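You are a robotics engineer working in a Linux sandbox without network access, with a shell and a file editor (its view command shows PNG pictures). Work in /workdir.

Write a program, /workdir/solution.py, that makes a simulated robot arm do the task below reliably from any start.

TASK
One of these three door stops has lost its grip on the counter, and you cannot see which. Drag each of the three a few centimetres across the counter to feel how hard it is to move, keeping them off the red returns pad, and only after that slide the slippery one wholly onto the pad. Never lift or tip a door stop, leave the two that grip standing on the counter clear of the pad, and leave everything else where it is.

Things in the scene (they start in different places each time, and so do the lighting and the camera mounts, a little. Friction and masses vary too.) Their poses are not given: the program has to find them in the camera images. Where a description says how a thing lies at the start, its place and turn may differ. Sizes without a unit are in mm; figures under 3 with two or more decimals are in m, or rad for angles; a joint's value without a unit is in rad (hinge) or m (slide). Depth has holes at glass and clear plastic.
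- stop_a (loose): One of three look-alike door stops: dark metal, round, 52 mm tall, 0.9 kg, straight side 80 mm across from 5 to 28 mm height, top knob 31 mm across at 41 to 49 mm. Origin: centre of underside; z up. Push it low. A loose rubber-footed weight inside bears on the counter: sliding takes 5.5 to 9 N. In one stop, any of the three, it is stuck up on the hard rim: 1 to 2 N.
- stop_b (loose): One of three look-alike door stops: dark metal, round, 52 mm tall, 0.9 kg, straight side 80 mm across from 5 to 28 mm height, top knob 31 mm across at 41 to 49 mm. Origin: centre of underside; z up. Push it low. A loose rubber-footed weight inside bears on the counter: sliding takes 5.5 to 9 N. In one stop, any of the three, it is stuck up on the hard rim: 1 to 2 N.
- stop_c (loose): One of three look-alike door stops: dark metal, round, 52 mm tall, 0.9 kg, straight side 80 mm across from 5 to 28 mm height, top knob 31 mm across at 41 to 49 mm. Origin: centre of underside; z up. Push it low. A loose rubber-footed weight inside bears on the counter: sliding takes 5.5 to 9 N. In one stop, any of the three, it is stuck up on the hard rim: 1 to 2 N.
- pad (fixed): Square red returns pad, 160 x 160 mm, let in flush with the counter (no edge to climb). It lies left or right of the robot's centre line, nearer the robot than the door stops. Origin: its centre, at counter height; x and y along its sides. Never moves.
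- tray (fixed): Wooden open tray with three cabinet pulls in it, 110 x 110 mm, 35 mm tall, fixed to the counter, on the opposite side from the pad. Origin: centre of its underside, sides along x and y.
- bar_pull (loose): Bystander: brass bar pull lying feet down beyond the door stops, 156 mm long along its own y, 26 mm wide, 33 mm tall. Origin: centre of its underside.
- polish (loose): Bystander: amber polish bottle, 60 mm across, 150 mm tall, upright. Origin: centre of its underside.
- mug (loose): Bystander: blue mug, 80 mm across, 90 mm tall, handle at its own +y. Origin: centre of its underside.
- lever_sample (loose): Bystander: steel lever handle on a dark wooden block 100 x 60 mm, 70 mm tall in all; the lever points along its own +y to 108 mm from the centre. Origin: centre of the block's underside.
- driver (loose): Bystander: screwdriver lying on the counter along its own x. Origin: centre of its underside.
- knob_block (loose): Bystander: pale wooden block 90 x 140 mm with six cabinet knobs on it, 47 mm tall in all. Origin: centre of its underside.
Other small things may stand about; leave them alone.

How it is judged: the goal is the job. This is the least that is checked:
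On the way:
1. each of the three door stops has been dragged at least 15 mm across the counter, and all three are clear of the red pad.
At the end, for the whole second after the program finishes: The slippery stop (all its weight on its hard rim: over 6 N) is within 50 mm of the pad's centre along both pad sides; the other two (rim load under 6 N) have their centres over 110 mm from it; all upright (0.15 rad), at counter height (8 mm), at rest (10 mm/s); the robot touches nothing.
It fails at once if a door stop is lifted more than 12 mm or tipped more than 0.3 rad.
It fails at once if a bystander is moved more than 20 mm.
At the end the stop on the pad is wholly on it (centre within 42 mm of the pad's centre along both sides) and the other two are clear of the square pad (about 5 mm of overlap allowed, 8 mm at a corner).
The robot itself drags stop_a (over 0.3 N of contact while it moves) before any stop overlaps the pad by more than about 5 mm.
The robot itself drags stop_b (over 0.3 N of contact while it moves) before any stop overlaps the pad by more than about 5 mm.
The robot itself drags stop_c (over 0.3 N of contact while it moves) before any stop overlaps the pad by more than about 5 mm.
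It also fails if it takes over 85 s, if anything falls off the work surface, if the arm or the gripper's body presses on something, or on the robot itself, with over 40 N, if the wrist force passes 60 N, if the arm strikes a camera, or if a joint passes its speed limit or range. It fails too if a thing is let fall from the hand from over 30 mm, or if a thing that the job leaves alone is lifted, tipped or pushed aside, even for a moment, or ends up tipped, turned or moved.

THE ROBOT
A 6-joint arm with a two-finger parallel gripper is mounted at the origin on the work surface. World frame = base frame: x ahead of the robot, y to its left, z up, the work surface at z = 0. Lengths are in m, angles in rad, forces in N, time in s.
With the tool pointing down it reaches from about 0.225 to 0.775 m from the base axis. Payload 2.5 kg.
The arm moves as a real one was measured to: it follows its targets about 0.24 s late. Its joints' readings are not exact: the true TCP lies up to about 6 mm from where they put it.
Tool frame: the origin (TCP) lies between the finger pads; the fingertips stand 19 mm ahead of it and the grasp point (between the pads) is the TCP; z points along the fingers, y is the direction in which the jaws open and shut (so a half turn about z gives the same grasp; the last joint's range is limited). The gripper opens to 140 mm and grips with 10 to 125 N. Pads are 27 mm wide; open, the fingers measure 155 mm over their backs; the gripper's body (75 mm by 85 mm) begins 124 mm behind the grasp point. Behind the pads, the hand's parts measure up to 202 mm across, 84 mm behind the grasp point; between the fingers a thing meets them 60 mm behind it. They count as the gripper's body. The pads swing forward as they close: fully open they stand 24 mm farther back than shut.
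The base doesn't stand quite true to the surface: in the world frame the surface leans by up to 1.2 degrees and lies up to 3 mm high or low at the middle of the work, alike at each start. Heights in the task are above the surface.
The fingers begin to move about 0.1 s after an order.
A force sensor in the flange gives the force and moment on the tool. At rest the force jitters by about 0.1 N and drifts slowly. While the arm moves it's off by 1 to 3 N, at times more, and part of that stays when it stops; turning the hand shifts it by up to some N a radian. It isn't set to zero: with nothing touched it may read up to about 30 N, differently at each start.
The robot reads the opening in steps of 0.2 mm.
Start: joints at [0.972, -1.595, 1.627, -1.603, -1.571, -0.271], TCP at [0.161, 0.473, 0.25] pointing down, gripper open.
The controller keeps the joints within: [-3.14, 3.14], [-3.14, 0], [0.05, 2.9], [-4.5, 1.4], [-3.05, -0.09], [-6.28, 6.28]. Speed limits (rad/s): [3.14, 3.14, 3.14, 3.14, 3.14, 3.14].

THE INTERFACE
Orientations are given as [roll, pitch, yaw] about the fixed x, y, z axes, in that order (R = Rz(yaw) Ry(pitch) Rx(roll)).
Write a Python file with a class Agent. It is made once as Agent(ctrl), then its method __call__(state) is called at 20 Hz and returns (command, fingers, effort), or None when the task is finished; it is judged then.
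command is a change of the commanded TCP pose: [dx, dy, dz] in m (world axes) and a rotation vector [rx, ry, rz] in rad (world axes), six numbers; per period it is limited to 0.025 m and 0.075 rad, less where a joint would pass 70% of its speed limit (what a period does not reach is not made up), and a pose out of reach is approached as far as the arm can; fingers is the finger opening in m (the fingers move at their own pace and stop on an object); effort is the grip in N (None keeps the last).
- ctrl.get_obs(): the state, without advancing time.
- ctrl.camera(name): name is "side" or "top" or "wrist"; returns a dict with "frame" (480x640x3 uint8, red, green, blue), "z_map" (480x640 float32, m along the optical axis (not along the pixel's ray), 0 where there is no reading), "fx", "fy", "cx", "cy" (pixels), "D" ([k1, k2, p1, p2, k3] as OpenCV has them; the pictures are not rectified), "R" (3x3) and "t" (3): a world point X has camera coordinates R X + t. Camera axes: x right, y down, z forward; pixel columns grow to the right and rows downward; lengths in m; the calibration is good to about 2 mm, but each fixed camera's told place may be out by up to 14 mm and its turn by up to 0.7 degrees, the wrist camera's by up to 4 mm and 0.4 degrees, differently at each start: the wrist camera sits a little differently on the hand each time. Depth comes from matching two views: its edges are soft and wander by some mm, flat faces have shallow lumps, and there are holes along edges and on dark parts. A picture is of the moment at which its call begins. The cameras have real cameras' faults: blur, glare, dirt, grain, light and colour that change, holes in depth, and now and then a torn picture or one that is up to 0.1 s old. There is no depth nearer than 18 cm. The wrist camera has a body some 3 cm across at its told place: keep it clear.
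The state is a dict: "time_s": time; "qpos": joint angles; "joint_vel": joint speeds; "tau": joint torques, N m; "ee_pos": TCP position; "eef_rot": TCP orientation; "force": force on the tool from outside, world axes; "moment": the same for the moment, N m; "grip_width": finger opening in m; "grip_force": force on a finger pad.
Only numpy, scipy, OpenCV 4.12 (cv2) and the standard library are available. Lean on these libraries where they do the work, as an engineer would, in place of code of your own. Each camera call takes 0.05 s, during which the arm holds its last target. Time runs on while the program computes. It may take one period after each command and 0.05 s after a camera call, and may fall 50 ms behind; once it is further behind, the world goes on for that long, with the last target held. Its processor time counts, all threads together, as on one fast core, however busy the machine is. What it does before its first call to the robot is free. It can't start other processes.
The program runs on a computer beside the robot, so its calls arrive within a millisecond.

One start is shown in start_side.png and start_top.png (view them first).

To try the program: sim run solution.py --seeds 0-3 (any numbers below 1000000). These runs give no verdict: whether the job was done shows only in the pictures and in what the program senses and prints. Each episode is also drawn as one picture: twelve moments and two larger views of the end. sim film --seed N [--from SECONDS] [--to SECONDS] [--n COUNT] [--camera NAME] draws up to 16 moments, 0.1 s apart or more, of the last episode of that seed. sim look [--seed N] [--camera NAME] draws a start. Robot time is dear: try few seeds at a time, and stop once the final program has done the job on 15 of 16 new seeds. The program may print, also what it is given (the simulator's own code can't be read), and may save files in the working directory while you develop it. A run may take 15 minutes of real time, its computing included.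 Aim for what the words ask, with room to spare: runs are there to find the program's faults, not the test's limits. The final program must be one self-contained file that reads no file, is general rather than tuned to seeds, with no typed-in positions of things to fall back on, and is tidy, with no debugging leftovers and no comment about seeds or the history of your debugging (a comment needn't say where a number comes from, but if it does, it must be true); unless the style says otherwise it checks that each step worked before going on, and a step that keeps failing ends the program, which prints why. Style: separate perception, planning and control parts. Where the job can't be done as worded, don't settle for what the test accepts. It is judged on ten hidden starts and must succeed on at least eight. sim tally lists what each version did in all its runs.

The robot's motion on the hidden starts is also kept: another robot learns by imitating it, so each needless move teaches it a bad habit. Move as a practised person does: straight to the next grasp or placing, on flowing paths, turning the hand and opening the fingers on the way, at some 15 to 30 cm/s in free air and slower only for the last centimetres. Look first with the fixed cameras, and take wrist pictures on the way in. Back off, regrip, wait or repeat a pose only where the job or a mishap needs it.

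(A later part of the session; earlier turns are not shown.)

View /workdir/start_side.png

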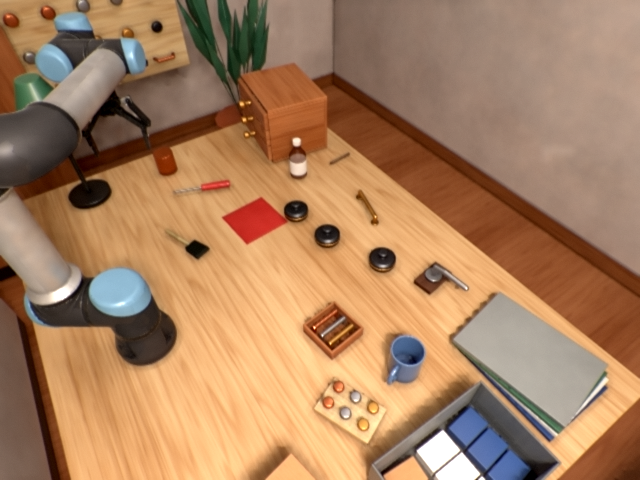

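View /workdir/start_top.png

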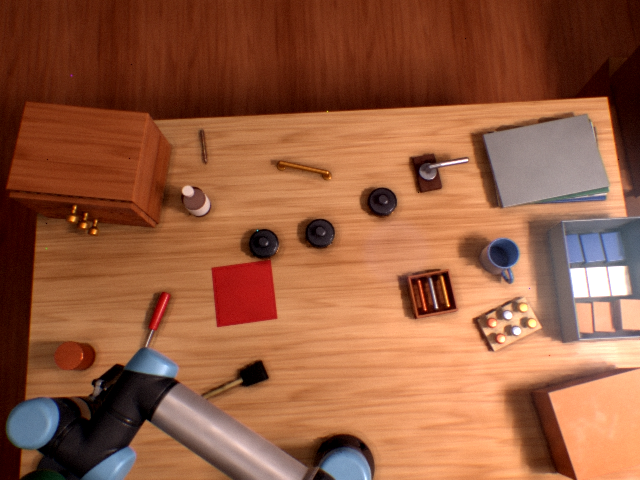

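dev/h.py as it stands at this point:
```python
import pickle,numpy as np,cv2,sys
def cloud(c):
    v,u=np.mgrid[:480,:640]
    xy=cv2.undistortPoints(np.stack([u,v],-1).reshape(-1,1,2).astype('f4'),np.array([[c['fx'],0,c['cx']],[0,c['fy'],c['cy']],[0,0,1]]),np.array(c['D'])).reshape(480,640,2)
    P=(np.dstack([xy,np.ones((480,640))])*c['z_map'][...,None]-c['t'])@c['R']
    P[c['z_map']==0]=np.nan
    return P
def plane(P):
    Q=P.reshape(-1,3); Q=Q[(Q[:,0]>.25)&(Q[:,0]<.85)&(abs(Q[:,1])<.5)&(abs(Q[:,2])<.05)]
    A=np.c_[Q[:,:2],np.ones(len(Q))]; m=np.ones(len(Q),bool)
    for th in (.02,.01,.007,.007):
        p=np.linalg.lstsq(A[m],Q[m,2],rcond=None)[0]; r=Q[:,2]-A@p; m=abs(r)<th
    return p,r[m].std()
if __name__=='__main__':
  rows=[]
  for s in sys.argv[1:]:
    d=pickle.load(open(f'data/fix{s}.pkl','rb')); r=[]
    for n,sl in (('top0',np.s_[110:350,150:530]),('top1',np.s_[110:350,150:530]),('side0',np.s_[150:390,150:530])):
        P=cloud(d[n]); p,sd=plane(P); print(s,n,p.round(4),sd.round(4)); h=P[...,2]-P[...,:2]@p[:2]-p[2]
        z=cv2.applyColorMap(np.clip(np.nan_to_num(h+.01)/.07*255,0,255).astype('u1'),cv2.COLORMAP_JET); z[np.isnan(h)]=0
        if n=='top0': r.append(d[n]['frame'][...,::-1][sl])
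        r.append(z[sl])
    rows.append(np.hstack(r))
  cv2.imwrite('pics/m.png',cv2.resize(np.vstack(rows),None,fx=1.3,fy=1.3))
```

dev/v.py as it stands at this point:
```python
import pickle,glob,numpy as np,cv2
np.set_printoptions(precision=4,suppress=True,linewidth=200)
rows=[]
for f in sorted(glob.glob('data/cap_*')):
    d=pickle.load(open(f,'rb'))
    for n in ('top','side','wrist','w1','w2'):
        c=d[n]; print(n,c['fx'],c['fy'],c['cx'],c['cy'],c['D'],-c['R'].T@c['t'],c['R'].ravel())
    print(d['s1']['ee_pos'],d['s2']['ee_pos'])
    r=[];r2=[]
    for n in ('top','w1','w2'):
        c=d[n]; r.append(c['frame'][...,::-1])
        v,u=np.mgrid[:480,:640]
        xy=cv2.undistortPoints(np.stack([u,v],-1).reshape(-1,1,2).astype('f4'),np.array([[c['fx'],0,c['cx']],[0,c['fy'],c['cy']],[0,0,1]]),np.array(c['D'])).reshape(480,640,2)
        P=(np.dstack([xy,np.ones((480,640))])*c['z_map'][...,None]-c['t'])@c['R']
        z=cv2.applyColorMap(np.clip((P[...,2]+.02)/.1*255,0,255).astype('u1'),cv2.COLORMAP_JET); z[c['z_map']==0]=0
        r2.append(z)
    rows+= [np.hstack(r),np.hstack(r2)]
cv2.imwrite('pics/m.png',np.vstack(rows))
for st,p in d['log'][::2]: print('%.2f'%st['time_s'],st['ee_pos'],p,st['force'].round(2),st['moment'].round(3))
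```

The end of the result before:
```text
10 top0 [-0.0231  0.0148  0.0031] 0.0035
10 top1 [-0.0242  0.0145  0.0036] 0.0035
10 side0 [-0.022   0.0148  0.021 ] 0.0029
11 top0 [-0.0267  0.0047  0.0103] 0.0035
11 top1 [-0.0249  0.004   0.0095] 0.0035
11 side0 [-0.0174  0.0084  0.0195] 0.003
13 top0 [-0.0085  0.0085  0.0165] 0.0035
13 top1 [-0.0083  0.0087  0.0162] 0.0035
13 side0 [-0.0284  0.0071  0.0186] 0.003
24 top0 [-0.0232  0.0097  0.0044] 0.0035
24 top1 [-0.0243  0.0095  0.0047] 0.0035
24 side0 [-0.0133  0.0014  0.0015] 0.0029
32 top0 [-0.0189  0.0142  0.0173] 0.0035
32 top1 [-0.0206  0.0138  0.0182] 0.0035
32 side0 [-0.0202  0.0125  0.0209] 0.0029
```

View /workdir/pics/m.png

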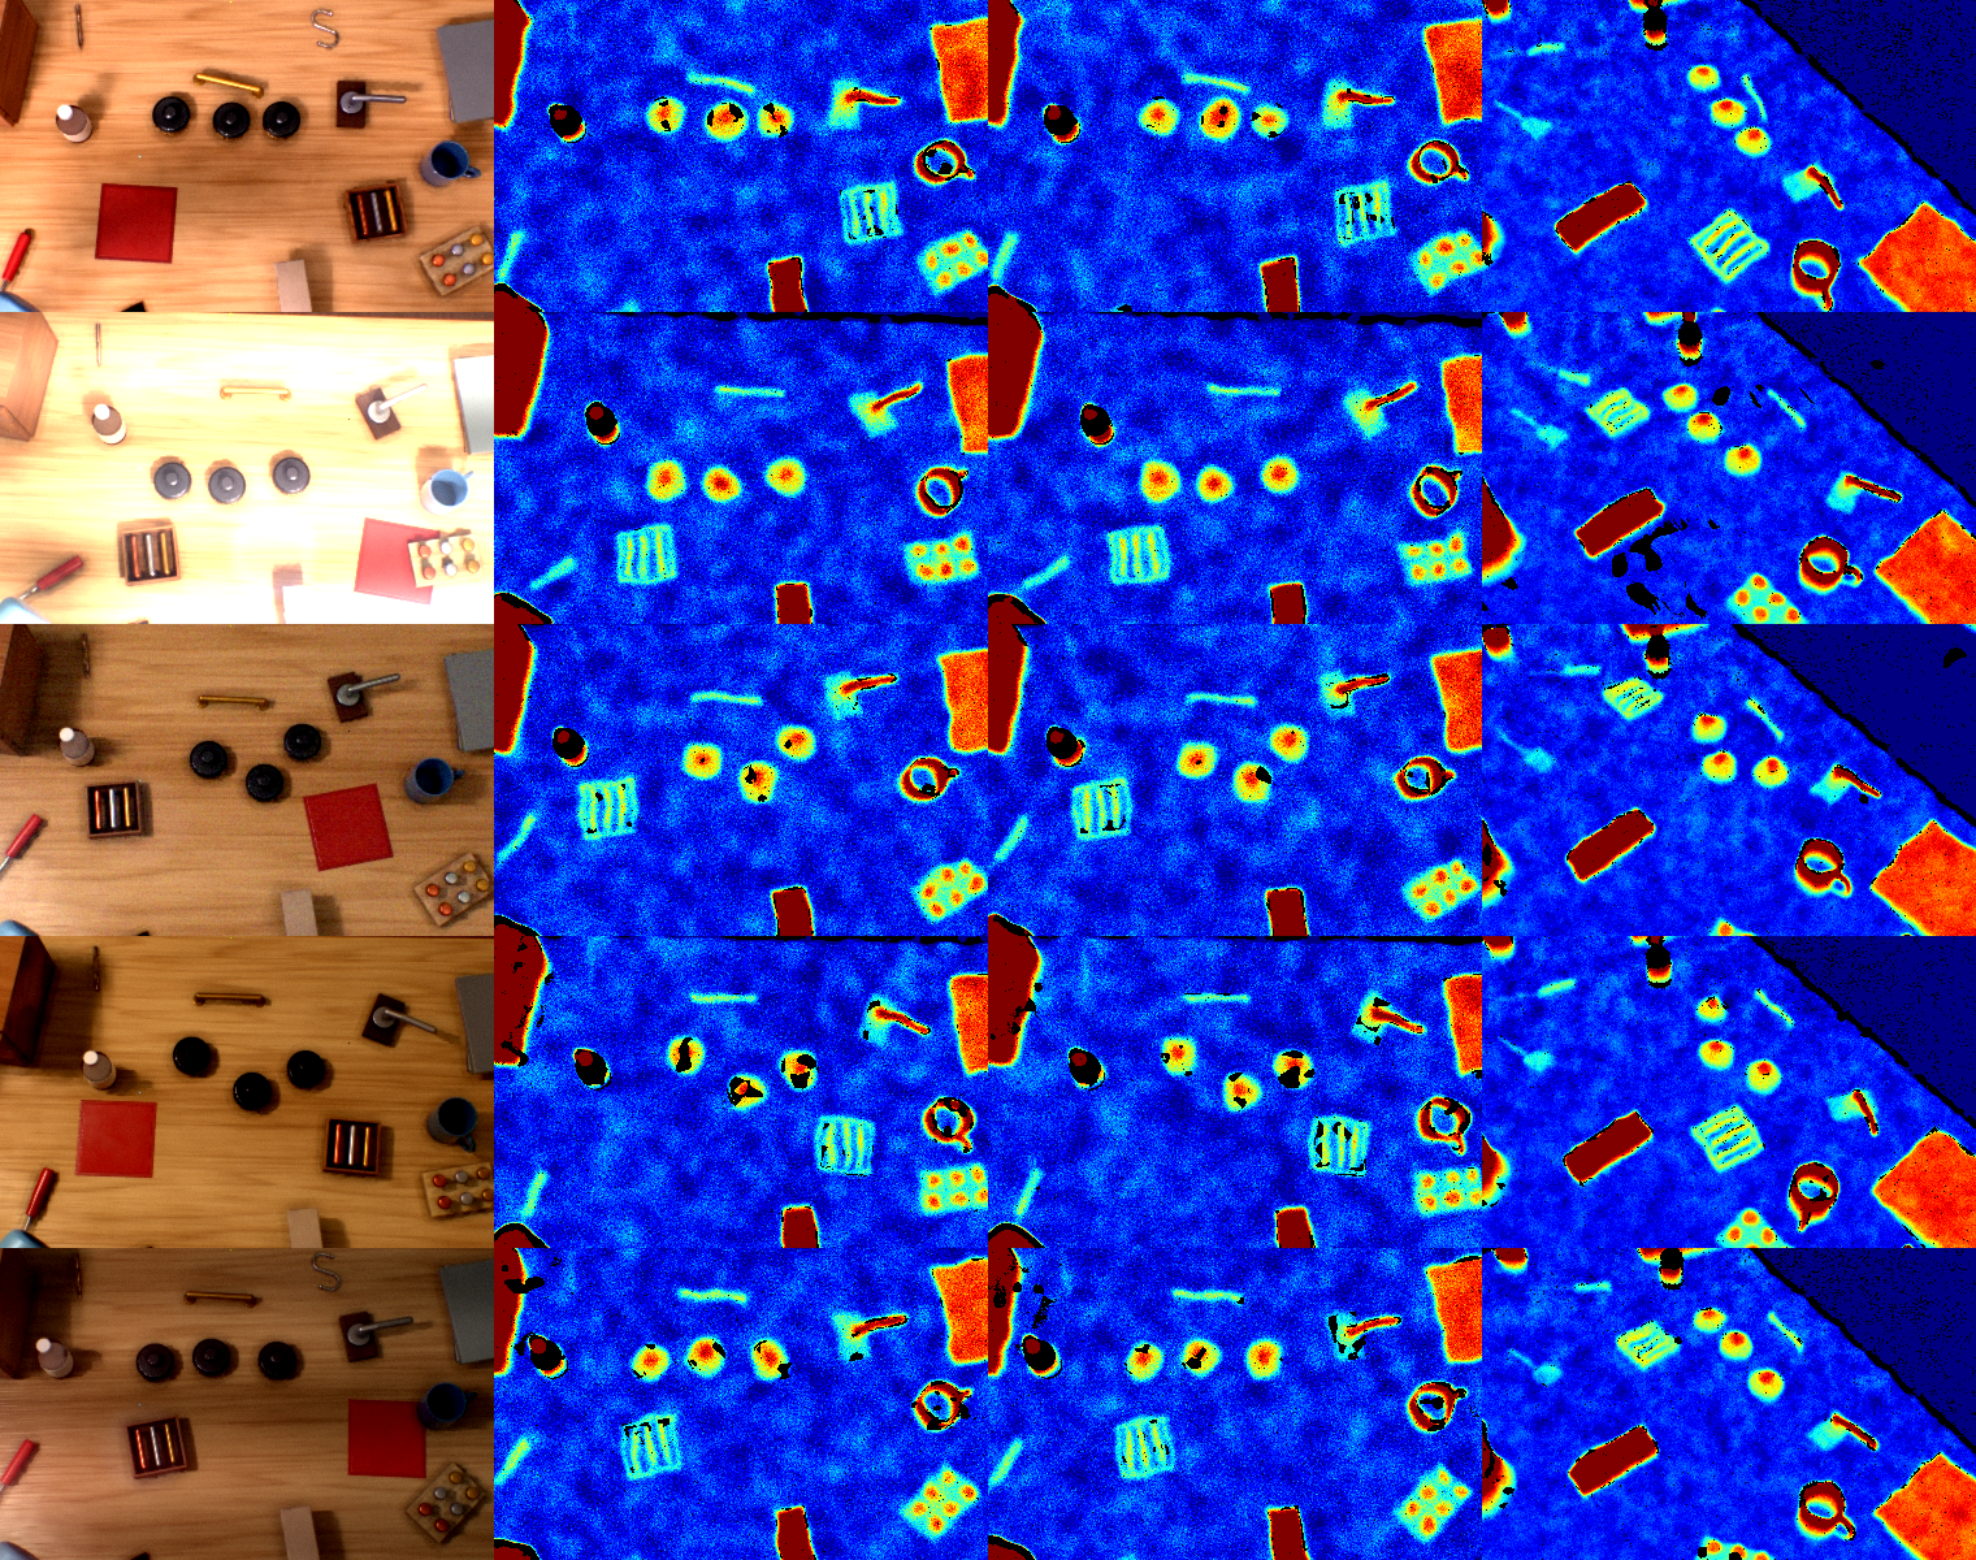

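```bash
cd /workdir; cat > dev/p1_head.py <<'E'
"""Find the slippery door stop by feel and slide it onto the returns pad.

Perception  the top camera maps the counter (stops, pad, obstacle heights); wrist
            pictures taken on the way to each stop tie that map to the hand.
Planning    jaw angles, test drags and the last slide are chosen for clearance.
Control     each stop is pinched low on its straight side and dragged along the
            counter while the wrist force is read.
"""
import itertools
from dataclasses import dataclass

import cv2
import numpy as np
from scipy import ndimage, optimize, sparse
from scipy.sparse import csgraph
from scipy.spatial.transform import Rotation

cv2.setNumThreads(1)

# The things (m, N)
STOP_RADIUS = 0.040
STOP_SHOULDER = 0.028       # top of the straight side
STOP_HEIGHT = 0.052
PAD_HALF = 0.080
SLIPPERY_DRAG = 2.0         # most that the slippery stop takes
GRIPPING_DRAG = 5.5         # least that a gripping stop takes

# The robot
PERIOD = 0.05
REACH = (0.26, 0.76)        # the part of the reach that is used


class Failure(Exception):
    """A step did not work and cannot be put right."""


def unit(angle):
    return np.stack([np.cos(angle), np.sin(angle)], axis=-1)


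def norm(vectors):
    return np.linalg.norm(vectors, axis=-1)


E
cat > dev/p2_perc.py <<'E'
# ------------------------------------------------------------------ perception

class Grid:
    """The raster of all maps of the counter: rows run along x, columns along y."""
    CELL = 0.0025
    ORIGIN = np.array([0.10, -0.65])
    SHAPE = (340, 520)
    XY = (ORIGIN + CELL * np.moveaxis(np.indices(SHAPE), 0, -1)).astype(np.float32)

    @classmethod
    def index(cls, xy):
        return (np.asarray(xy) - cls.ORIGIN) / cls.CELL

    @classmethod
    def sample(cls, image, xy):
        """Values of a map at points of any shape (..., 2)."""
        index = np.moveaxis(cls.index(xy), -1, 0)
        values = ndimage.map_coordinates(image, index.reshape(2, -1), order=1, mode="nearest")
        return values.reshape(index.shape[1:])

    @classmethod
    def rasterise(cls, xy, heights):
        """Greatest height in each cell, NaN where no point falls."""
        cells = np.rint(cls.index(xy)).astype(int)
        inside = np.all((cells >= 0) & (cells < cls.SHAPE), axis=1)
        top = np.full(cls.SHAPE[0] * cls.SHAPE[1], -np.inf, np.float32)
        np.maximum.at(top, cells[inside] @ [cls.SHAPE[1], 1], heights[inside].astype(np.float32))
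        return np.where(np.isfinite(top), top, np.nan).reshape(cls.SHAPE)

    @classmethod
    def near(cls, centre, radius):
        return (cls.XY[..., 0] - centre[0]) ** 2 + (cls.XY[..., 1] - centre[1]) ** 2 < radius ** 2

    @classmethod
    def ring(cls, inner, outer):
        """Averaging kernel over a ring (a disc if inner is 0)."""
        n = int(outer / cls.CELL) + 1
        radius = np.hypot(*np.mgrid[-n:n + 1, -n:n + 1]) * cls.CELL
        kernel = ((radius >= inner) & (radius <= outer)).astype(np.float32)
        return kernel / kernel.sum()


def plane_height(plane, xy):
    return np.asarray(xy) @ plane[:2] + plane[2]


def fit_plane(points, tolerance):
    """The counter as z = a x + b y + c, fitted to the bulk of the points near z = 0."""
    x, y, z = points.T
    points = points[(x > 0.2) & (x < 0.9) & (abs(y) < 0.55) & (abs(z) < 0.06)]
    if len(points) < 1000:
        return None
    points = points[::max(1, len(points) // 4000)].astype(float)
    terms = np.c_[points[:, :2], np.ones(len(points))]
    plane = np.array([0.0, 0.0, np.median(points[:, 2])])
    for limit in (0.02, 0.01, 1.5 * tolerance, tolerance, tolerance):
        inliers = abs(points[:, 2] - terms @ plane) < limit
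        plane = np.linalg.lstsq(terms[inliers], points[inliers, 2], rcond=None)[0]
    return plane if inliers.mean() > 0.4 else None


class Camera:
    """Geometry of one picture."""
    _rays = {}

    def __init__(self, shot):
        self.R, self.t = np.asarray(shot["R"], float), np.asarray(shot["t"], float)
        self.K = np.array([[shot["fx"], 0, shot["cx"]], [0, shot["fy"], shot["cy"]], [0, 0, 1]])
        self.D = np.asarray(shot["D"], float)
        self.place = -self.R.T @ self.t

    def points(self, depth, step=1):
        """World points of the pixels that have a depth."""
        key = self.K.tobytes()
        if key not in self._rays:
            pixels = np.moveaxis(np.indices(depth.shape)[::-1], 0, -1).astype(np.float32)
            rays = cv2.undistortPoints(pixels.reshape(-1, 1, 2), self.K, self.D)
            self._rays[key] = cv2.convertPointsToHomogeneous(rays).reshape(*depth.shape, 3)
        depth, rays = depth[::step, ::step], self._rays[key][::step, ::step]
        seen = depth > 0
        return (rays[seen] * depth[seen][:, None]) @ self.R + self.place

    def plan_view(self, image, plane, height):
        """The picture laid out on the grid, true for things at that height above the counter."""
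        origin = np.r_[Grid.ORIGIN, plane_height(plane, Grid.ORIGIN) + height]
        along_x, along_y = Grid.CELL * np.array([[1, 0, plane[0]], [0, 1, plane[1]]])
        homography = self.K @ np.c_[self.R @ along_y, self.R @ along_x, self.R @ origin + self.t]
        return cv2.warpPerspective(cv2.undistort(image, self.K, self.D), homography,
                                   Grid.SHAPE[::-1], flags=cv2.INTER_LINEAR | cv2.WARP_INVERSE_MAP,
                                   borderMode=cv2.BORDER_REPLICATE)


@dataclass
class Pad:
    centre: np.ndarray
    yaw: float

    def local(self, xy):
        """Coordinates along the pad's sides."""
        return (np.asarray(xy) - self.centre) @ unit(self.yaw + np.array([0, np.pi / 2])).T

    def gap(self, xy):
        """Room between a stop at xy and the pad, negative if they overlap."""
        return norm(np.maximum(abs(self.local(xy)) - PAD_HALF, 0)) - STOP_RADIUS

    def margin(self, xy):
        """How far the rim of a stop at xy is inside the pad's edge."""
        return PAD_HALF - STOP_RADIUS - abs(self.local(xy)).max(axis=-1)


class FixedView:
    """Several pictures from one fixed camera, merged into maps of the counter."""

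    def __init__(self, shots, hand):
        self.camera = Camera(shots[0])
        self.colour = np.mean([s["frame"] for s in shots], axis=0, dtype=np.float32)
        points = self.camera.points(self._merge_depth([s["z_map"] for s in shots]))
        self.plane = fit_plane(points[::5], 0.005)
        if self.plane is None:
            raise Failure("the counter is not visible")
        height = points[:, 2] - plane_height(self.plane, points[:, :2])
        robot = (height > 0.32) | ((height > 0.18) & (norm(points[:, :2] - hand[:2]) < 0.16))
        heights = Grid.rasterise(points[~robot, :2], height[~robot])
        known = np.nan_to_num(heights)
        self.heights = np.where(np.isnan(heights), cv2.dilate(known, np.ones((3, 3))), known)

    @staticmethod
    def _merge_depth(depths):
        """Mean depth; a hole (glass, dark metal) is filled from its highest neighbour."""
        count = np.sum([d > 0 for d in depths], axis=0, dtype=np.float32)
        total = np.sum(depths, axis=0)
        far = np.float32(9.0)
        depth = np.where(count > 0, total / np.maximum(count, 1), far)
        for _ in range(8):
            depth = np.where(depth == far, cv2.erode(depth, np.ones((3, 3))), depth)
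        depth = cv2.medianBlur(depth, 3)
        return np.where(depth == far, 0, depth)

    def find_stops(self):
        """The three best dark discs that have a stop's height and stand free."""
        red = self.camera.plan_view(self.colour[..., 0], self.plane, 0.8 * STOP_SHOULDER)
        shade = cv2.GaussianBlur(np.log(red + 10), (0, 0), 0.8)
        model = np.where(self.heights > 0.065, -0.06, np.minimum(self.heights, 0.035))
        raised = cv2.filter2D(model, -1, Grid.ring(0, 0.034)) - cv2.filter2D(
            np.minimum(self.heights, 0.035), -1, Grid.ring(0.046, 0.056))
        peaks = (raised == cv2.dilate(raised, np.ones((21, 21)))) & (raised > 0.012)
        peaks &= (norm(Grid.XY) > REACH[0]) & (norm(Grid.XY) < REACH[1] + 0.06)
        found = []
        for guess in Grid.XY[peaks]:
            centre, contrast = self._fit_disc(shade, guess)
            knob = Grid.sample(self.heights, centre + 0.008 * unit(np.arange(6.0))).mean()
            if contrast > 0.05 and 0.028 < knob < 0.065:
                found.append((Grid.sample(raised, centre) * min(contrast, 0.3), centre))
        found.sort(key=lambda item: -item[0])
        self.debug = found
        return np.array([centre for _, centre in found[:3]]) if len(found) >= 3 else None

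    @staticmethod
    def _fit_disc(shade, guess):
        """Centre of the dark disc near guess, and the contrast that most of its rim has."""
        spokes = unit(np.linspace(0, 2 * np.pi, 36, endpoint=False))
        centre = guess.astype(float)
        for step in (0.002, 0.0005):
            tries = centre + step * (np.indices((11, 11)).reshape(2, -1).T - 5)
            outside, inside = (Grid.sample(shade, tries[:, None] + (STOP_RADIUS + d) * spokes)
                               for d in (0.004, -0.004))
            best = np.argmax((outside - inside).mean(axis=1))
            centre = tries[best]
        return centre, np.percentile((outside - inside)[best], 20)

    def find_pad(self):
        """The red square that lies flat; parts of it may be covered."""
        colour = self.camera.plan_view(self.colour, self.plane, 0.0)
        r, g, b = np.moveaxis(cv2.GaussianBlur(colour, (0, 0), 0.8), -1, 0)
        redness = (r - 2 * g + b) / (r + g + b + 20)
        flat = cv2.dilate(self.heights, np.ones((3, 3))) < 0.012
        flat &= norm(Grid.XY) < REACH[1] + PAD_HALF
        redness = np.where(flat, redness - np.median(redness[flat]), 0).astype(np.float32)
        response = cv2.filter2D(redness, -1, Grid.ring(0, PAD_HALF))
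        response -= cv2.filter2D(redness, -1, Grid.ring(0.115, 0.135))
        guess = Grid.XY.reshape(-1, 2)[response.argmax()]

        along = np.linspace(-0.9, 0.9, 19) * PAD_HALF
        weight = flat.astype(np.float32)

        def edge_contrast(pose, width):
            normals = unit(pose[2] + np.arange(4) * np.pi / 2)
            edge = pose[:2] + PAD_HALF * normals[:, None] + along[:, None] * np.roll(normals, 1, 0)[:, None]
            sides = edge + np.multiply.outer([-width, width], normals[:, None])
            inside, outside = Grid.sample(redness, sides)
            return (inside - outside) * Grid.sample(weight, sides).min(axis=0)

        def refine(pose, width):
            simplex = pose + np.vstack([np.zeros(3), np.diag([width, width, 10 * width])])
            return optimize.minimize(lambda p: -edge_contrast(p, width).mean(), pose,
                                     method="Nelder-Mead",
                                     options=dict(initial_simplex=simplex, xatol=width / 20, fatol=1))

        rough = min((refine(np.r_[guess, yaw], 0.018) for yaw in (-0.5, 0.0, 0.5)),
                    key=lambda fit: fit.fun)
        pose = refine(refine(rough.x, 0.008).x, 0.004).x
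        sides = np.sort(edge_contrast(pose, 0.006).mean(axis=1))
        self.debug = sides
        return Pad(pose[:2], pose[2]) if sides[1] > 0.02 else None


class WristView:
    """One wrist picture as a height map around the hand."""

    def __init__(self, shot):
        camera = Camera(shot)
        points = camera.points(cv2.medianBlur(shot["z_map"], 3))
        self.plane = fit_plane(points[::7], 0.002)
        if self.plane is None:
            self.heights = np.full(Grid.SHAPE, np.nan, np.float32)
            return
        height = points[:, 2] - plane_height(self.plane, points[:, :2])
        beyond_fingers = points[:, 2] < camera.place[2] - 0.232
        self.heights = Grid.rasterise(points[beyond_fingers, :2], height[beyond_fingers])

    def find_stop(self, guess, search):
        """Centre of the stop that stands within `search` of guess, or None."""
        half = int((search + 0.052) / Grid.CELL)
        row, col = np.rint(Grid.index(guess)).astype(int)
        window = np.s_[max(row - half, 0):row + half + 1, max(col - half, 0):col + half + 1]
        heights, xy = self.heights[window], Grid.XY[window]
        seen = np.isfinite(heights)
        raised = np.where(seen, np.clip((heights - 0.019) / 0.008, -1, 1), 0).astype(np.float32)
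        score = cv2.filter2D(raised, -1, Grid.ring(0, 0.038))
        score -= cv2.filter2D(raised, -1, Grid.ring(0.042, 0.050))
        score[norm(xy - guess) > search] = 0
        if score.max() < 0.9:
            return None
        centre = xy.reshape(-1, 2)[score.argmax()].astype(float)
        rim = seen & (abs(norm(xy - centre) - STOP_RADIUS) < 0.010)
        xy, raised = xy[rim], raised[rim]

        def misfit(circle):
            return np.tanh((circle[2] - norm(xy - circle[:2])) / 0.002) - raised

        circle = optimize.least_squares(misfit, np.r_[centre, STOP_RADIUS], x_scale=0.002,
                                        ftol=1e-3, max_nfev=10).x
        self.debug = circle[2], score.max(), np.sqrt(np.mean(misfit(circle) ** 2))
        return circle[:2] if abs(circle[2] - STOP_RADIUS) < 0.005 else None


E
cat > dev/tp.py <<'E'
import pickle,sys,time,glob
exec(open('dev/p1_head.py').read()+open('dev/p2_perc.py').read())
np.set_printoptions(precision=4,suppress=True,linewidth=200)
ims=[]
hand=np.array([.161,.473,.25])
for s in range(10,34):
    d=pickle.load(open(f'data/fix{s}.pkl','rb'))
    t=time.process_time(); v=FixedView([d['top0'],d['top1']],hand); t1=time.process_time(); st=v.find_stops(); t2=time.process_time(); f=[round(float(x[0])*1000,1) for x in v.debug]
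    pad=v.find_pad(); t3=time.process_time()
    v2=FixedView([d['side0'],d['side1']],hand); p2=v2.find_pad()
    print(s,np.round([t1-t,t2-t1,t3-t2],2),f,v.debug,norm(st).max().round(3),pad.gap(st).min().round(4),pad.centre,round(pad.yaw,2),'side',p2 and (p2.centre-pad.centre,round(p2.yaw-pad.yaw,2)))
    im=v.camera.plan_view(v.colour,v.plane,0.0).astype('u1')[...,::-1].copy()
    for th,c in((.010,(0,255,0)),(.05,(255,0,255)),(.13,(255,255,0))):
        m=(v.heights>th).astype('u1'); im[(m-cv2.erode(m,np.ones((3,3))))>0]=c
    for c in st: cv2.circle(im,tuple(np.rint(Grid.index(c)[::-1]).astype(int)),16,(255,255,255),1)
    q=pad.centre+PAD_HALF*2**.5*unit(pad.yaw+np.pi/4+np.arange(4)*np.pi/2)
    cv2.polylines(im,[np.rint(Grid.index(q)[:,::-1]).astype('i4')],True,(255,255,255))
    ims.append(im[::-1,::-1][10:300,20:500])
cv2.imwrite('pics/m.png',np.vstack([np.hstack(ims[i:i+4]) for i in range(0,24,4)]))
for f in sorted(glob.glob('data/cap_*')):
    d=pickle.load(open(f,'rb')); v=FixedView([d['top']],hand); st=v.find_stops()
    for w in('w1','w2'):
        t=time.process_time(); W=WristView(d[w]); t1=time.process_time()
        for c in st:
            r=W.find_stop(c,.035); print(w,W.plane,c,r is not None and (r-c,np.array(W.debug)))
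        print(t1-t,time.process_time()-t1)
E
OMP_NUM_THREADS=1 python3 dev/tp.py
```

View /workdir/pics/m.png

```text
10 [0.31 0.18 0.26] [9.1, 8.6, 8.1, 4.0] [0.5417 0.6837 0.7123 0.7352] 0.672 0.1133 [0.4279 0.2186] -0.07 side (array([-0.0069,  0.0103]), np.float64(0.01))
11 [0.15 0.17 0.26] [9.2, 9.1, 8.4] [0.0608 0.1421 0.1837 0.2506] 0.566 0.1393 [ 0.3886 -0.3138] -0.16 side (array([0.022 , 0.0026]), np.float64(0.01))
12 [0.72 0.17 0.28] [8.9, 8.8, 8.3, 3.3] [0.2358 0.4651 0.4757 0.5106] 0.715 0.1568 [ 0.4309 -0.2815] -0.11 side (array([-0.0102, -0.0008]), np.float64(0.02))
13 [0.1  0.12 0.2 ] [9.0, 8.9, 8.2] [0.5303 0.6742 0.6847 0.6971] 0.681 0.0429 [ 0.4945 -0.205 ] 0.18 side (array([-0.0254, -0.0103]), np.float64(0.0))
14 [0.19 0.14 0.19] [9.2, 9.1, 9.0, 2.1] [0.4604 0.4705 0.4774 0.5909] 0.67 0.1474 [0.3908 0.1932] -0.13 side (array([-0.0006, -0.0141]), np.float64(-0.0))
15 [0.09 0.16 0.21] [9.3, 8.9, 8.8, 1.1] [0.3284 0.3291 0.381  0.4102] 0.647 0.1325 [ 0.4318 -0.2575] -0.1 side (array([-0.0037, -0.0019]), np.float64(-0.01))
16 [0.12 0.13 0.19] [9.1, 8.5, 7.9] [0.4253 0.4509 0.4894 0.509 ] 0.671 0.0048 [ 0.4944 -0.2827] 0.07 side (array([0.0154, 0.0057]), np.float64(-0.0))
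17 [0.15 0.16 0.23] [9.4, 8.9, 8.8, 4.1] [0.2003 0.3672 0.5002 0.5474] 0.649 0.0682 [ 0.453  -0.2975] -0.07 side (array([ 0.011 , -0.0155]), np.float64(0.02))
18 [0.11 0.14 0.18] [9.3, 8.9, 8.8] [0.3543 0.4098 0.4404 0.4688] 0.615 0.0048 [0.4743 0.275 ] 0.04 side (array([-0.0057,  0.0066]), np.float64(0.0))
19 [0.19 0.16 0.18] [9.3, 8.8, 8.4, 2.4] [0.6087 0.664  0.7257 0.7337] 0.692 0.177 [0.4297 0.3313] 0.06 side (array([-0.0063, -0.0141]), np.float64(-0.0))
20 [0.11 0.12 0.19] [9.2, 8.7, 8.3, 2.0] [0.4936 0.5186 0.5311 0.5716] 0.653 0.0947 [ 0.4201 -0.2688] 0.17 side (array([0.0082, 0.0111]), np.float64(0.0))
21 [0.15 0.15 0.28] [8.8, 8.5, 8.5, 4.2] [0.3798 0.5268 0.6141 0.6171] 0.671 -0.0092 [ 0.489  -0.1761] -0.03 side (array([-0.0224, -0.0169]), np.float64(-0.01))
22 [0.29 0.2  0.32] [8.8, 8.7, 8.4, 4.4] [0.1858 0.3681 0.481  0.6341] 0.61 -0.0186 [ 0.4325 -0.2134] 0.1 side (array([-0.0017,  0.0061]), np.float64(0.02))
23 [0.14 0.13 0.18] [9.1, 8.2, 7.9, 1.3] [0.2871 0.3104 0.4598 0.4756] 0.655 -0.0169 [ 0.523  -0.2719] 0.1 side (array([-0.013 ,  0.0092]), np.float64(0.02))
24 [0.13 0.14 0.19] [9.0, 8.8, 8.8, 5.6] [0.3598 0.5776 0.596  0.6743] 0.667 0.0811 [0.4738 0.3021] -0.01 side (array([ 0.0121, -0.0261]), np.float64(0.0))
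25 [0.14 0.12 0.19] [9.4, 9.3, 8.7, 2.2] [0.513  0.5398 0.5865 0.5868] 0.577 0.01 [0.4715 0.2994] -0.08 side (array([0.0202, 0.0085]), np.float64(-0.02))
26 [0.11 0.14 0.19] [9.1, 9.1, 8.5, 2.0, 0.5] [0.4697 0.4772 0.561  0.6023] 0.659 0.0883 [ 0.393  -0.2417] 0.04 side (array([ 0.022 , -0.0024]), np.float64(0.01))
27 [0.16 0.16 0.26] [9.1, 8.8, 8.5, 1.8] [0.4465 0.6493 0.7061 0.7143] 0.619 0.0402 [ 0.4537 -0.2448] 0.19 side (array([-0.0182,  0.0106]), np.float64(-0.01))
28 [0.18 0.17 0.25] [8.9, 8.7, 8.6, 5.1] [0.6113 0.6759 0.7317 0.7632] 0.672 0.0113 [0.5049 0.209 ] 0.2 side (array([ 0.0054, -0.0135]), np.float64(-0.02))
29 [0.18 0.16 0.17] [9.2, 8.8, 8.2, 3.3] [0.4631 0.4946 0.5853 0.5963] 0.662 0.1081 [0.4393 0.2035] -0.1 side (array([-0.0004,  0.0005]), np.float64(-0.01))
30 [0.16 0.13 0.17] [9.3, 9.1, 8.6, 1.8] [0.4377 0.4397 0.527  0.651 ] 0.672 0.0615 [0.4136 0.2639] -0.1 side (array([0.013 , 0.0052]), np.float64(0.0))
31 [0.16 0.13 0.21] [9.7, 9.4, 9.2] [0.4902 0.5721 0.5775 0.5999] 0.707 0.0463 [ 0.5446 -0.2683] 0.07 side (array([-0.0332, -0.0137]), np.float64(0.01))
32 [0.12 0.13 0.21] [9.0, 8.9, 8.6, 4.9, 0.7] [0.428  0.6535 0.7356 0.7773] 0.684 0.128 [ 0.4832 -0.2748] -0.06 side (array([ 0.0035, -0.0171]), np.float64(-0.01))
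33 [0.19 0.13 0.19] [9.2, 9.1, 8.7, 2.1] [0.6947 0.7541 0.7795 0.796 ] 0.644 0.0499 [0.4094 0.2265] -0.1 side (array([-0.0038, -0.0033]), np.float64(0.0))
w1 [-0.0125 -0.0003  0.0138] [ 0.654 -0.021] (array([ 0.0164, -0.021 ]), array([0.0414, 1.4836, 0.3008]))
w1 [-0.0125 -0.0003  0.0138] [ 0.654  -0.1545] False
w1 [-0.0125 -0.0003  0.0138] [0.6715 0.1155] (array([ 0.0152, -0.0203]), array([0.0413, 1.6303, 0.2584]))
0.10840249900000032 0.04511054099999967
w2 [-0.013  -0.0008  0.013 ] [ 0.654 -0.021] (array([ 0.0146, -0.0219]), array([0.0417, 1.2134, 0.2431]))
w2 [-0.013  -0.0008  0.013 ] [ 0.654  -0.1545] False
w2 [-0.013  -0.0008  0.013 ] [0.6715 0.1155] (array([ 0.0134, -0.0202]), array([0.0419, 1.8233, 0.1927]))
0.07429415800000072 0.05572508699999901
w1 [-0.0164  0.0014  0.0171] [ 0.6035 -0.099 ] False
w1 [-0.0164  0.0014  0.0171] [0.591  0.0255] (array([-0.0026,  0.0001]), array([0.0413, 1.374 , 0.2769]))
w1 [-0.0164  0.0014  0.0171] [ 0.714  -0.2485] False
0.04426196500000046 0.043773986999998016
w2 [-0.0168  0.0007  0.0165] [ 0.6035 -0.099 ] False
w2 [-0.0168  0.0007  0.0165] [0.591  0.0255] (array([-0.0043, -0.0013]), array([0.0419, 1.7582, 0.2276]))
w2 [-0.0168  0.0007  0.0165] [ 0.714  -0.2485] False
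0.047979619999999557 0.052326252000000295
```

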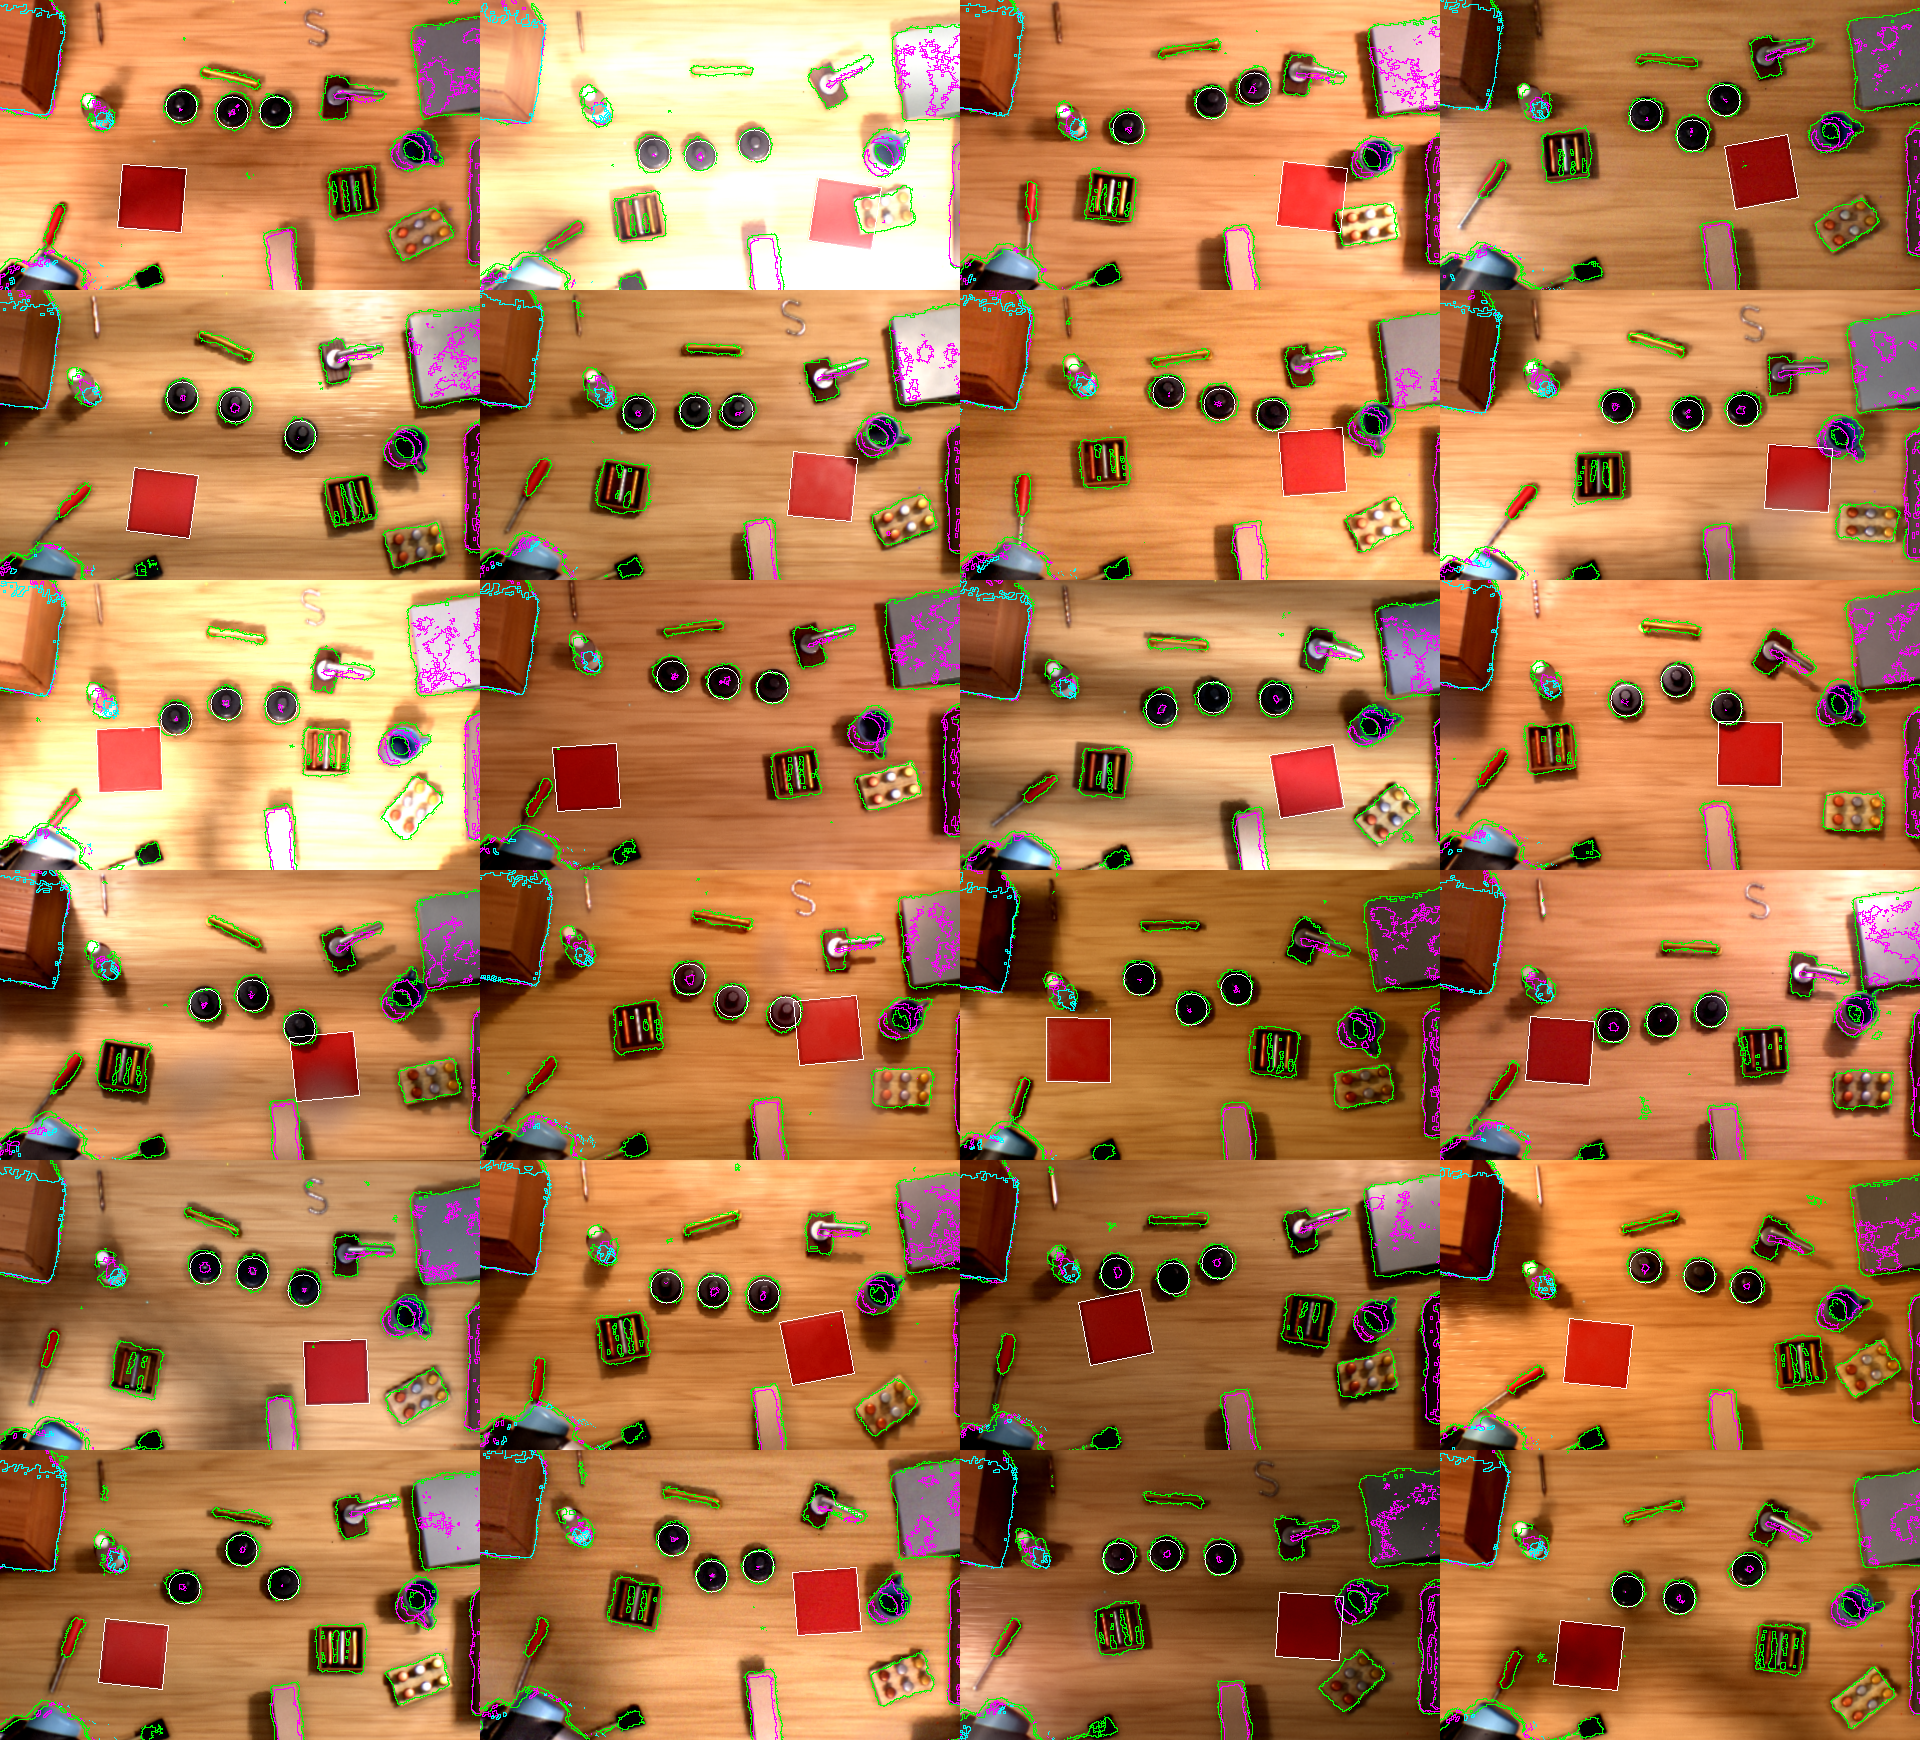

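```bash
cd /workdir; cat > dev/tq.py <<'E'
import pickle,sys,time,glob
exec(open('dev/p1_head.py').read()+open('dev/p2_perc.py').read())
np.set_printoptions(precision=4,suppress=True,linewidth=200)
hand=np.array([.161,.473,.25])
sets=[[pickle.load(open(f,'rb'))['top']] for f in sorted(glob.glob('data/cap_*'))]
for s in range(10,34):
    d=pickle.load(open(f'data/fix{s}.pkl','rb')); sets.append([d['top0'],d['top1']])
prof=[]
for sh in sets:
    self=FixedView(sh,hand)
    red = self.camera.plan_view(self.colour[..., 0], self.plane, 0.8 * STOP_SHOULDER)
    shade = cv2.GaussianBlur(np.log(red + 10), (0, 0), 0.8)
    n=21; r=np.hypot(*np.mgrid[-n:n+1,-n:n+1])*Grid.CELL
    T=np.interp(r,[0,.01,.022,.034,.046,.06],[.048,.046,.036,.029,.004,0]).astype('f4'); M=(r<=.052).astype('f4'); M/=M.sum()
    H=np.minimum(self.heights,.1)
    mis=np.sqrt(np.maximum(cv2.filter2D(H*H,-1,M)-2*cv2.filter2D(H,-1,M*T)+(M*T*T).sum(),0))
    pk=(mis==cv2.erode(mis,np.ones((21,21))))&(mis<.016)&(norm(Grid.XY)<.82)
    o=[]
    for g,m in zip(Grid.XY[pk],mis[pk]):
        c,k=self._fit_disc(shade,g); o.append((round(float(m)*1000,1),round(float(k),2),round(float(norm(c-g))*1000,1)))
        if k>.5 and m<.007: prof.append(Grid.sample(H,c+np.arange(0,.06,.004)[:,None,None]*unit(np.arange(12)*np.pi/6)).mean(1))
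    print(sorted(o))
print(np.mean(prof,0))
E
OMP_NUM_THREADS=1 python3 dev/tq.py
```

```text
[(4.9, 1.28, 1.1), (5.3, 1.11, 1.8), (5.4, 1.05, 1.6), (12.0, 0.13, 10.4), (14.1, 0.07, 17.7), (14.3, -0.22, 17.7), (14.3, 0.06, 12.2), (14.6, 0.05, 13.9), (14.9, 0.06, 13.6), (15.3, 0.04, 11.7)]
[(4.5, 0.13, 3.8), (5.8, 0.66, 6.5), (6.0, 1.28, 4.1), (12.5, -0.06, 9.6), (13.2, -0.01, 16.7), (14.0, 0.09, 13.5), (14.0, 0.2, 2.1), (14.3, -0.08, 12.6)]
[(3.9, 1.36, 1.6), (5.8, 1.54, 3.6), (8.3, 1.29, 1.1), (12.8, 0.19, 16.3), (13.5, 0.22, 3.6), (14.2, -0.0, 12.6), (14.9, -0.0, 5.7), (15.1, -0.06, 3.5), (15.6, 0.14, 16.7)]
[(3.4, 0.46, 3.5), (4.2, 0.41, 2.5), (5.7, 0.5, 2.2), (12.2, 0.0, 13.7), (13.0, 0.0, 12.5), (13.9, -0.03, 11.0), (14.0, -0.08, 15.6), (14.5, 0.0, 11.0), (14.7, 0.0, 13.7)]
[(4.4, 1.02, 1.0), (4.5, 0.96, 1.8), (6.1, 0.98, 1.8), (12.5, 0.21, 12.5), (13.5, 0.0, 13.0), (14.0, -0.05, 12.0), (14.4, 0.09, 15.1), (14.5, -0.0, 11.7)]
[(3.8, 1.29, 1.4), (4.0, 1.4, 0.7), (5.4, 1.4, 3.0), (12.9, 0.25, 9.5), (13.2, -0.05, 14.3), (13.5, -0.08, 8.4), (13.6, 0.02, 17.7), (13.9, 0.03, 14.8), (14.1, 0.17, 14.7)]
[(3.9, 1.03, 1.4), (5.0, 0.81, 0.7), (5.5, 0.83, 3.6), (12.8, -0.01, 12.7), (13.2, -0.06, 12.5), (13.4, 0.17, 10.1), (13.8, 0.16, 15.4), (15.2, 0.11, 13.9)]
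[(3.6, 1.27, 3.9), (4.8, 1.05, 4.0), (5.9, 1.07, 3.4), (11.8, 0.06, 5.2), (12.3, -0.1, 13.0), (12.8, 0.15, 12.5), (12.9, -0.11, 17.7), (14.5, -0.13, 2.8), (15.5, 0.0, 13.2)]
[(4.3, 1.13, 2.1), (4.5, 1.09, 1.1), (7.8, 1.17, 1.6), (12.4, -0.03, 13.7), (12.9, 0.11, 12.4), (13.1, -0.0, 13.9), (14.5, -0.04, 11.7), (14.5, 0.04, 10.0), (14.8, -0.01, 14.3), (15.7, 0.0, 13.1)]
[(3.8, 1.34, 1.6), (4.1, 1.5, 6.1), (5.2, 1.51, 1.8), (13.1, -0.25, 14.5), (13.8, 0.24, 6.1), (13.9, -0.02, 1.8), (14.2, 0.08, 7.1), (14.9, 0.15, 14.8), (14.9, 0.2, 11.6), (15.2, 0.07, 13.7)]
[(4.0, 0.79, 3.6), (5.0, 0.87, 6.0), (6.2, 0.72, 1.4), (13.2, 0.03, 1.6), (13.9, -0.0, 12.7), (14.1, 0.0, 17.7), (14.5, 0.01, 13.9), (14.9, 0.01, 12.7), (15.0, -0.01, 12.5)]
[(4.6, 1.24, 5.7), (4.8, 1.33, 4.3), (5.2, 1.17, 1.8), (12.3, 0.17, 10.1), (13.4, -0.03, 13.1), (13.7, -0.08, 8.6), (14.4, 0.01, 13.0), (14.7, 0.1, 13.6), (15.0, -0.09, 8.9)]
[(4.4, 1.27, 4.0), (4.6, 1.25, 1.1), (6.9, 1.19, 1.8), (12.8, 0.01, 12.6), (12.8, 0.11, 9.6), (13.0, 0.15, 16.0), (13.8, 0.05, 12.5), (14.4, -0.08, 13.7)]
[(4.4, 1.11, 1.1), (4.6, 0.53, 3.6), (5.1, 0.76, 5.7), (12.1, 0.0, 8.7), (13.0, 0.23, 3.4), (13.2, -0.02, 17.7), (13.6, -0.05, 16.7), (14.0, -0.0, 12.6)]
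[(3.7, 0.97, 3.4), (4.4, 1.13, 1.1), (4.7, 1.24, 6.5), (12.3, 0.25, 8.3), (13.7, 0.02, 17.0), (13.8, -0.04, 17.7), (14.1, 0.04, 13.0), (14.4, -0.05, 15.4), (14.5, 0.07, 15.1), (15.3, -0.11, 17.0)]
[(4.4, 0.51, 5.1), (4.6, 0.56, 2.2), (5.5, 0.36, 7.6), (12.9, 0.07, 2.5), (13.0, -0.04, 16.3), (13.7, 0.27, 13.9), (13.9, -0.04, 10.0), (14.8, 0.03, 15.4)]
[(4.0, 1.25, 2.1), (4.5, 1.3, 1.6), (5.3, 1.45, 4.3), (13.6, -0.06, 13.2), (13.7, -0.03, 17.0), (13.7, 0.01, 12.5), (13.8, 0.33, 6.2), (14.2, -0.05, 14.7), (14.4, -0.05, 12.5)]
[(3.9, 1.32, 1.8), (4.9, 1.16, 4.0), (5.2, 1.33, 3.6), (12.1, 0.12, 1.8), (13.4, -0.04, 11.0), (13.5, -0.02, 1.4), (13.5, 0.08, 13.6), (13.5, 0.22, 12.7)]
[(4.7, 1.38, 0.0), (4.8, 1.52, 3.4), (5.6, 1.49, 6.0), (11.8, -0.05, 2.1), (12.2, 0.12, 11.5), (12.9, 0.04, 12.9), (14.3, 0.0, 16.0), (14.5, -0.05, 9.6)]
[(3.5, 0.88, 1.4), (4.4, 0.9, 3.0), (5.3, 0.84, 2.1), (13.2, 0.1, 7.0), (13.5, -0.02, 17.7), (13.7, 0.02, 15.4), (13.7, 0.07, 12.7), (15.2, 0.24, 13.9)]
[(4.8, 0.87, 3.0), (4.8, 1.12, 4.6), (5.3, 0.92, 1.4), (12.4, 0.28, 8.1), (13.1, -0.02, 14.6), (13.5, -0.13, 12.6), (13.8, 0.17, 17.0), (14.3, -0.07, 11.7), (14.3, 0.03, 17.0), (14.4, 0.16, 15.1)]
[(4.0, 1.04, 5.0), (4.2, 0.75, 1.8), (4.3, 0.89, 4.0), (13.6, -0.04, 13.0), (14.0, 0.19, 2.2), (14.6, -0.1, 12.5), (14.7, 0.15, 15.4), (14.9, -0.18, 15.9)]
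[(3.8, 1.4, 3.2), (4.6, 1.17, 2.5), (4.6, 1.28, 1.8), (11.3, 0.1, 6.9), (12.9, -0.03, 15.1), (13.1, -0.05, 15.7), (14.3, -0.19, 11.2), (14.9, -0.2, 15.1), (15.0, -0.06, 15.1)]
[(4.1, 1.25, 2.0), (4.4, 1.2, 2.5), (4.5, 1.15, 1.0), (13.9, 0.08, 15.4), (14.0, -0.04, 17.7), (14.0, 0.09, 13.0), (14.6, 0.03, 15.1), (15.0, -0.16, 17.7)]
[(3.8, 1.22, 4.3), (4.6, 0.97, 4.3), (4.7, 1.2, 5.7), (13.6, -0.11, 17.7), (13.7, 0.34, 2.7), (14.5, 0.01, 12.1), (14.7, -0.18, 14.3), (15.5, -0.06, 16.0)]
[(3.5, 1.61, 2.0), (4.1, 1.57, 2.9), (5.9, 1.5, 1.0), (13.1, -0.04, 17.3), (13.2, 0.12, 3.4), (14.2, 0.06, 13.9), (14.4, -0.09, 12.0), (15.2, -0.06, 11.5)]
[0.0505 0.05   0.0483 0.0451 0.041  0.0373 0.0345 0.0322 0.0292 0.0242 0.017  0.0099 0.005  0.0023 0.001 ]
```

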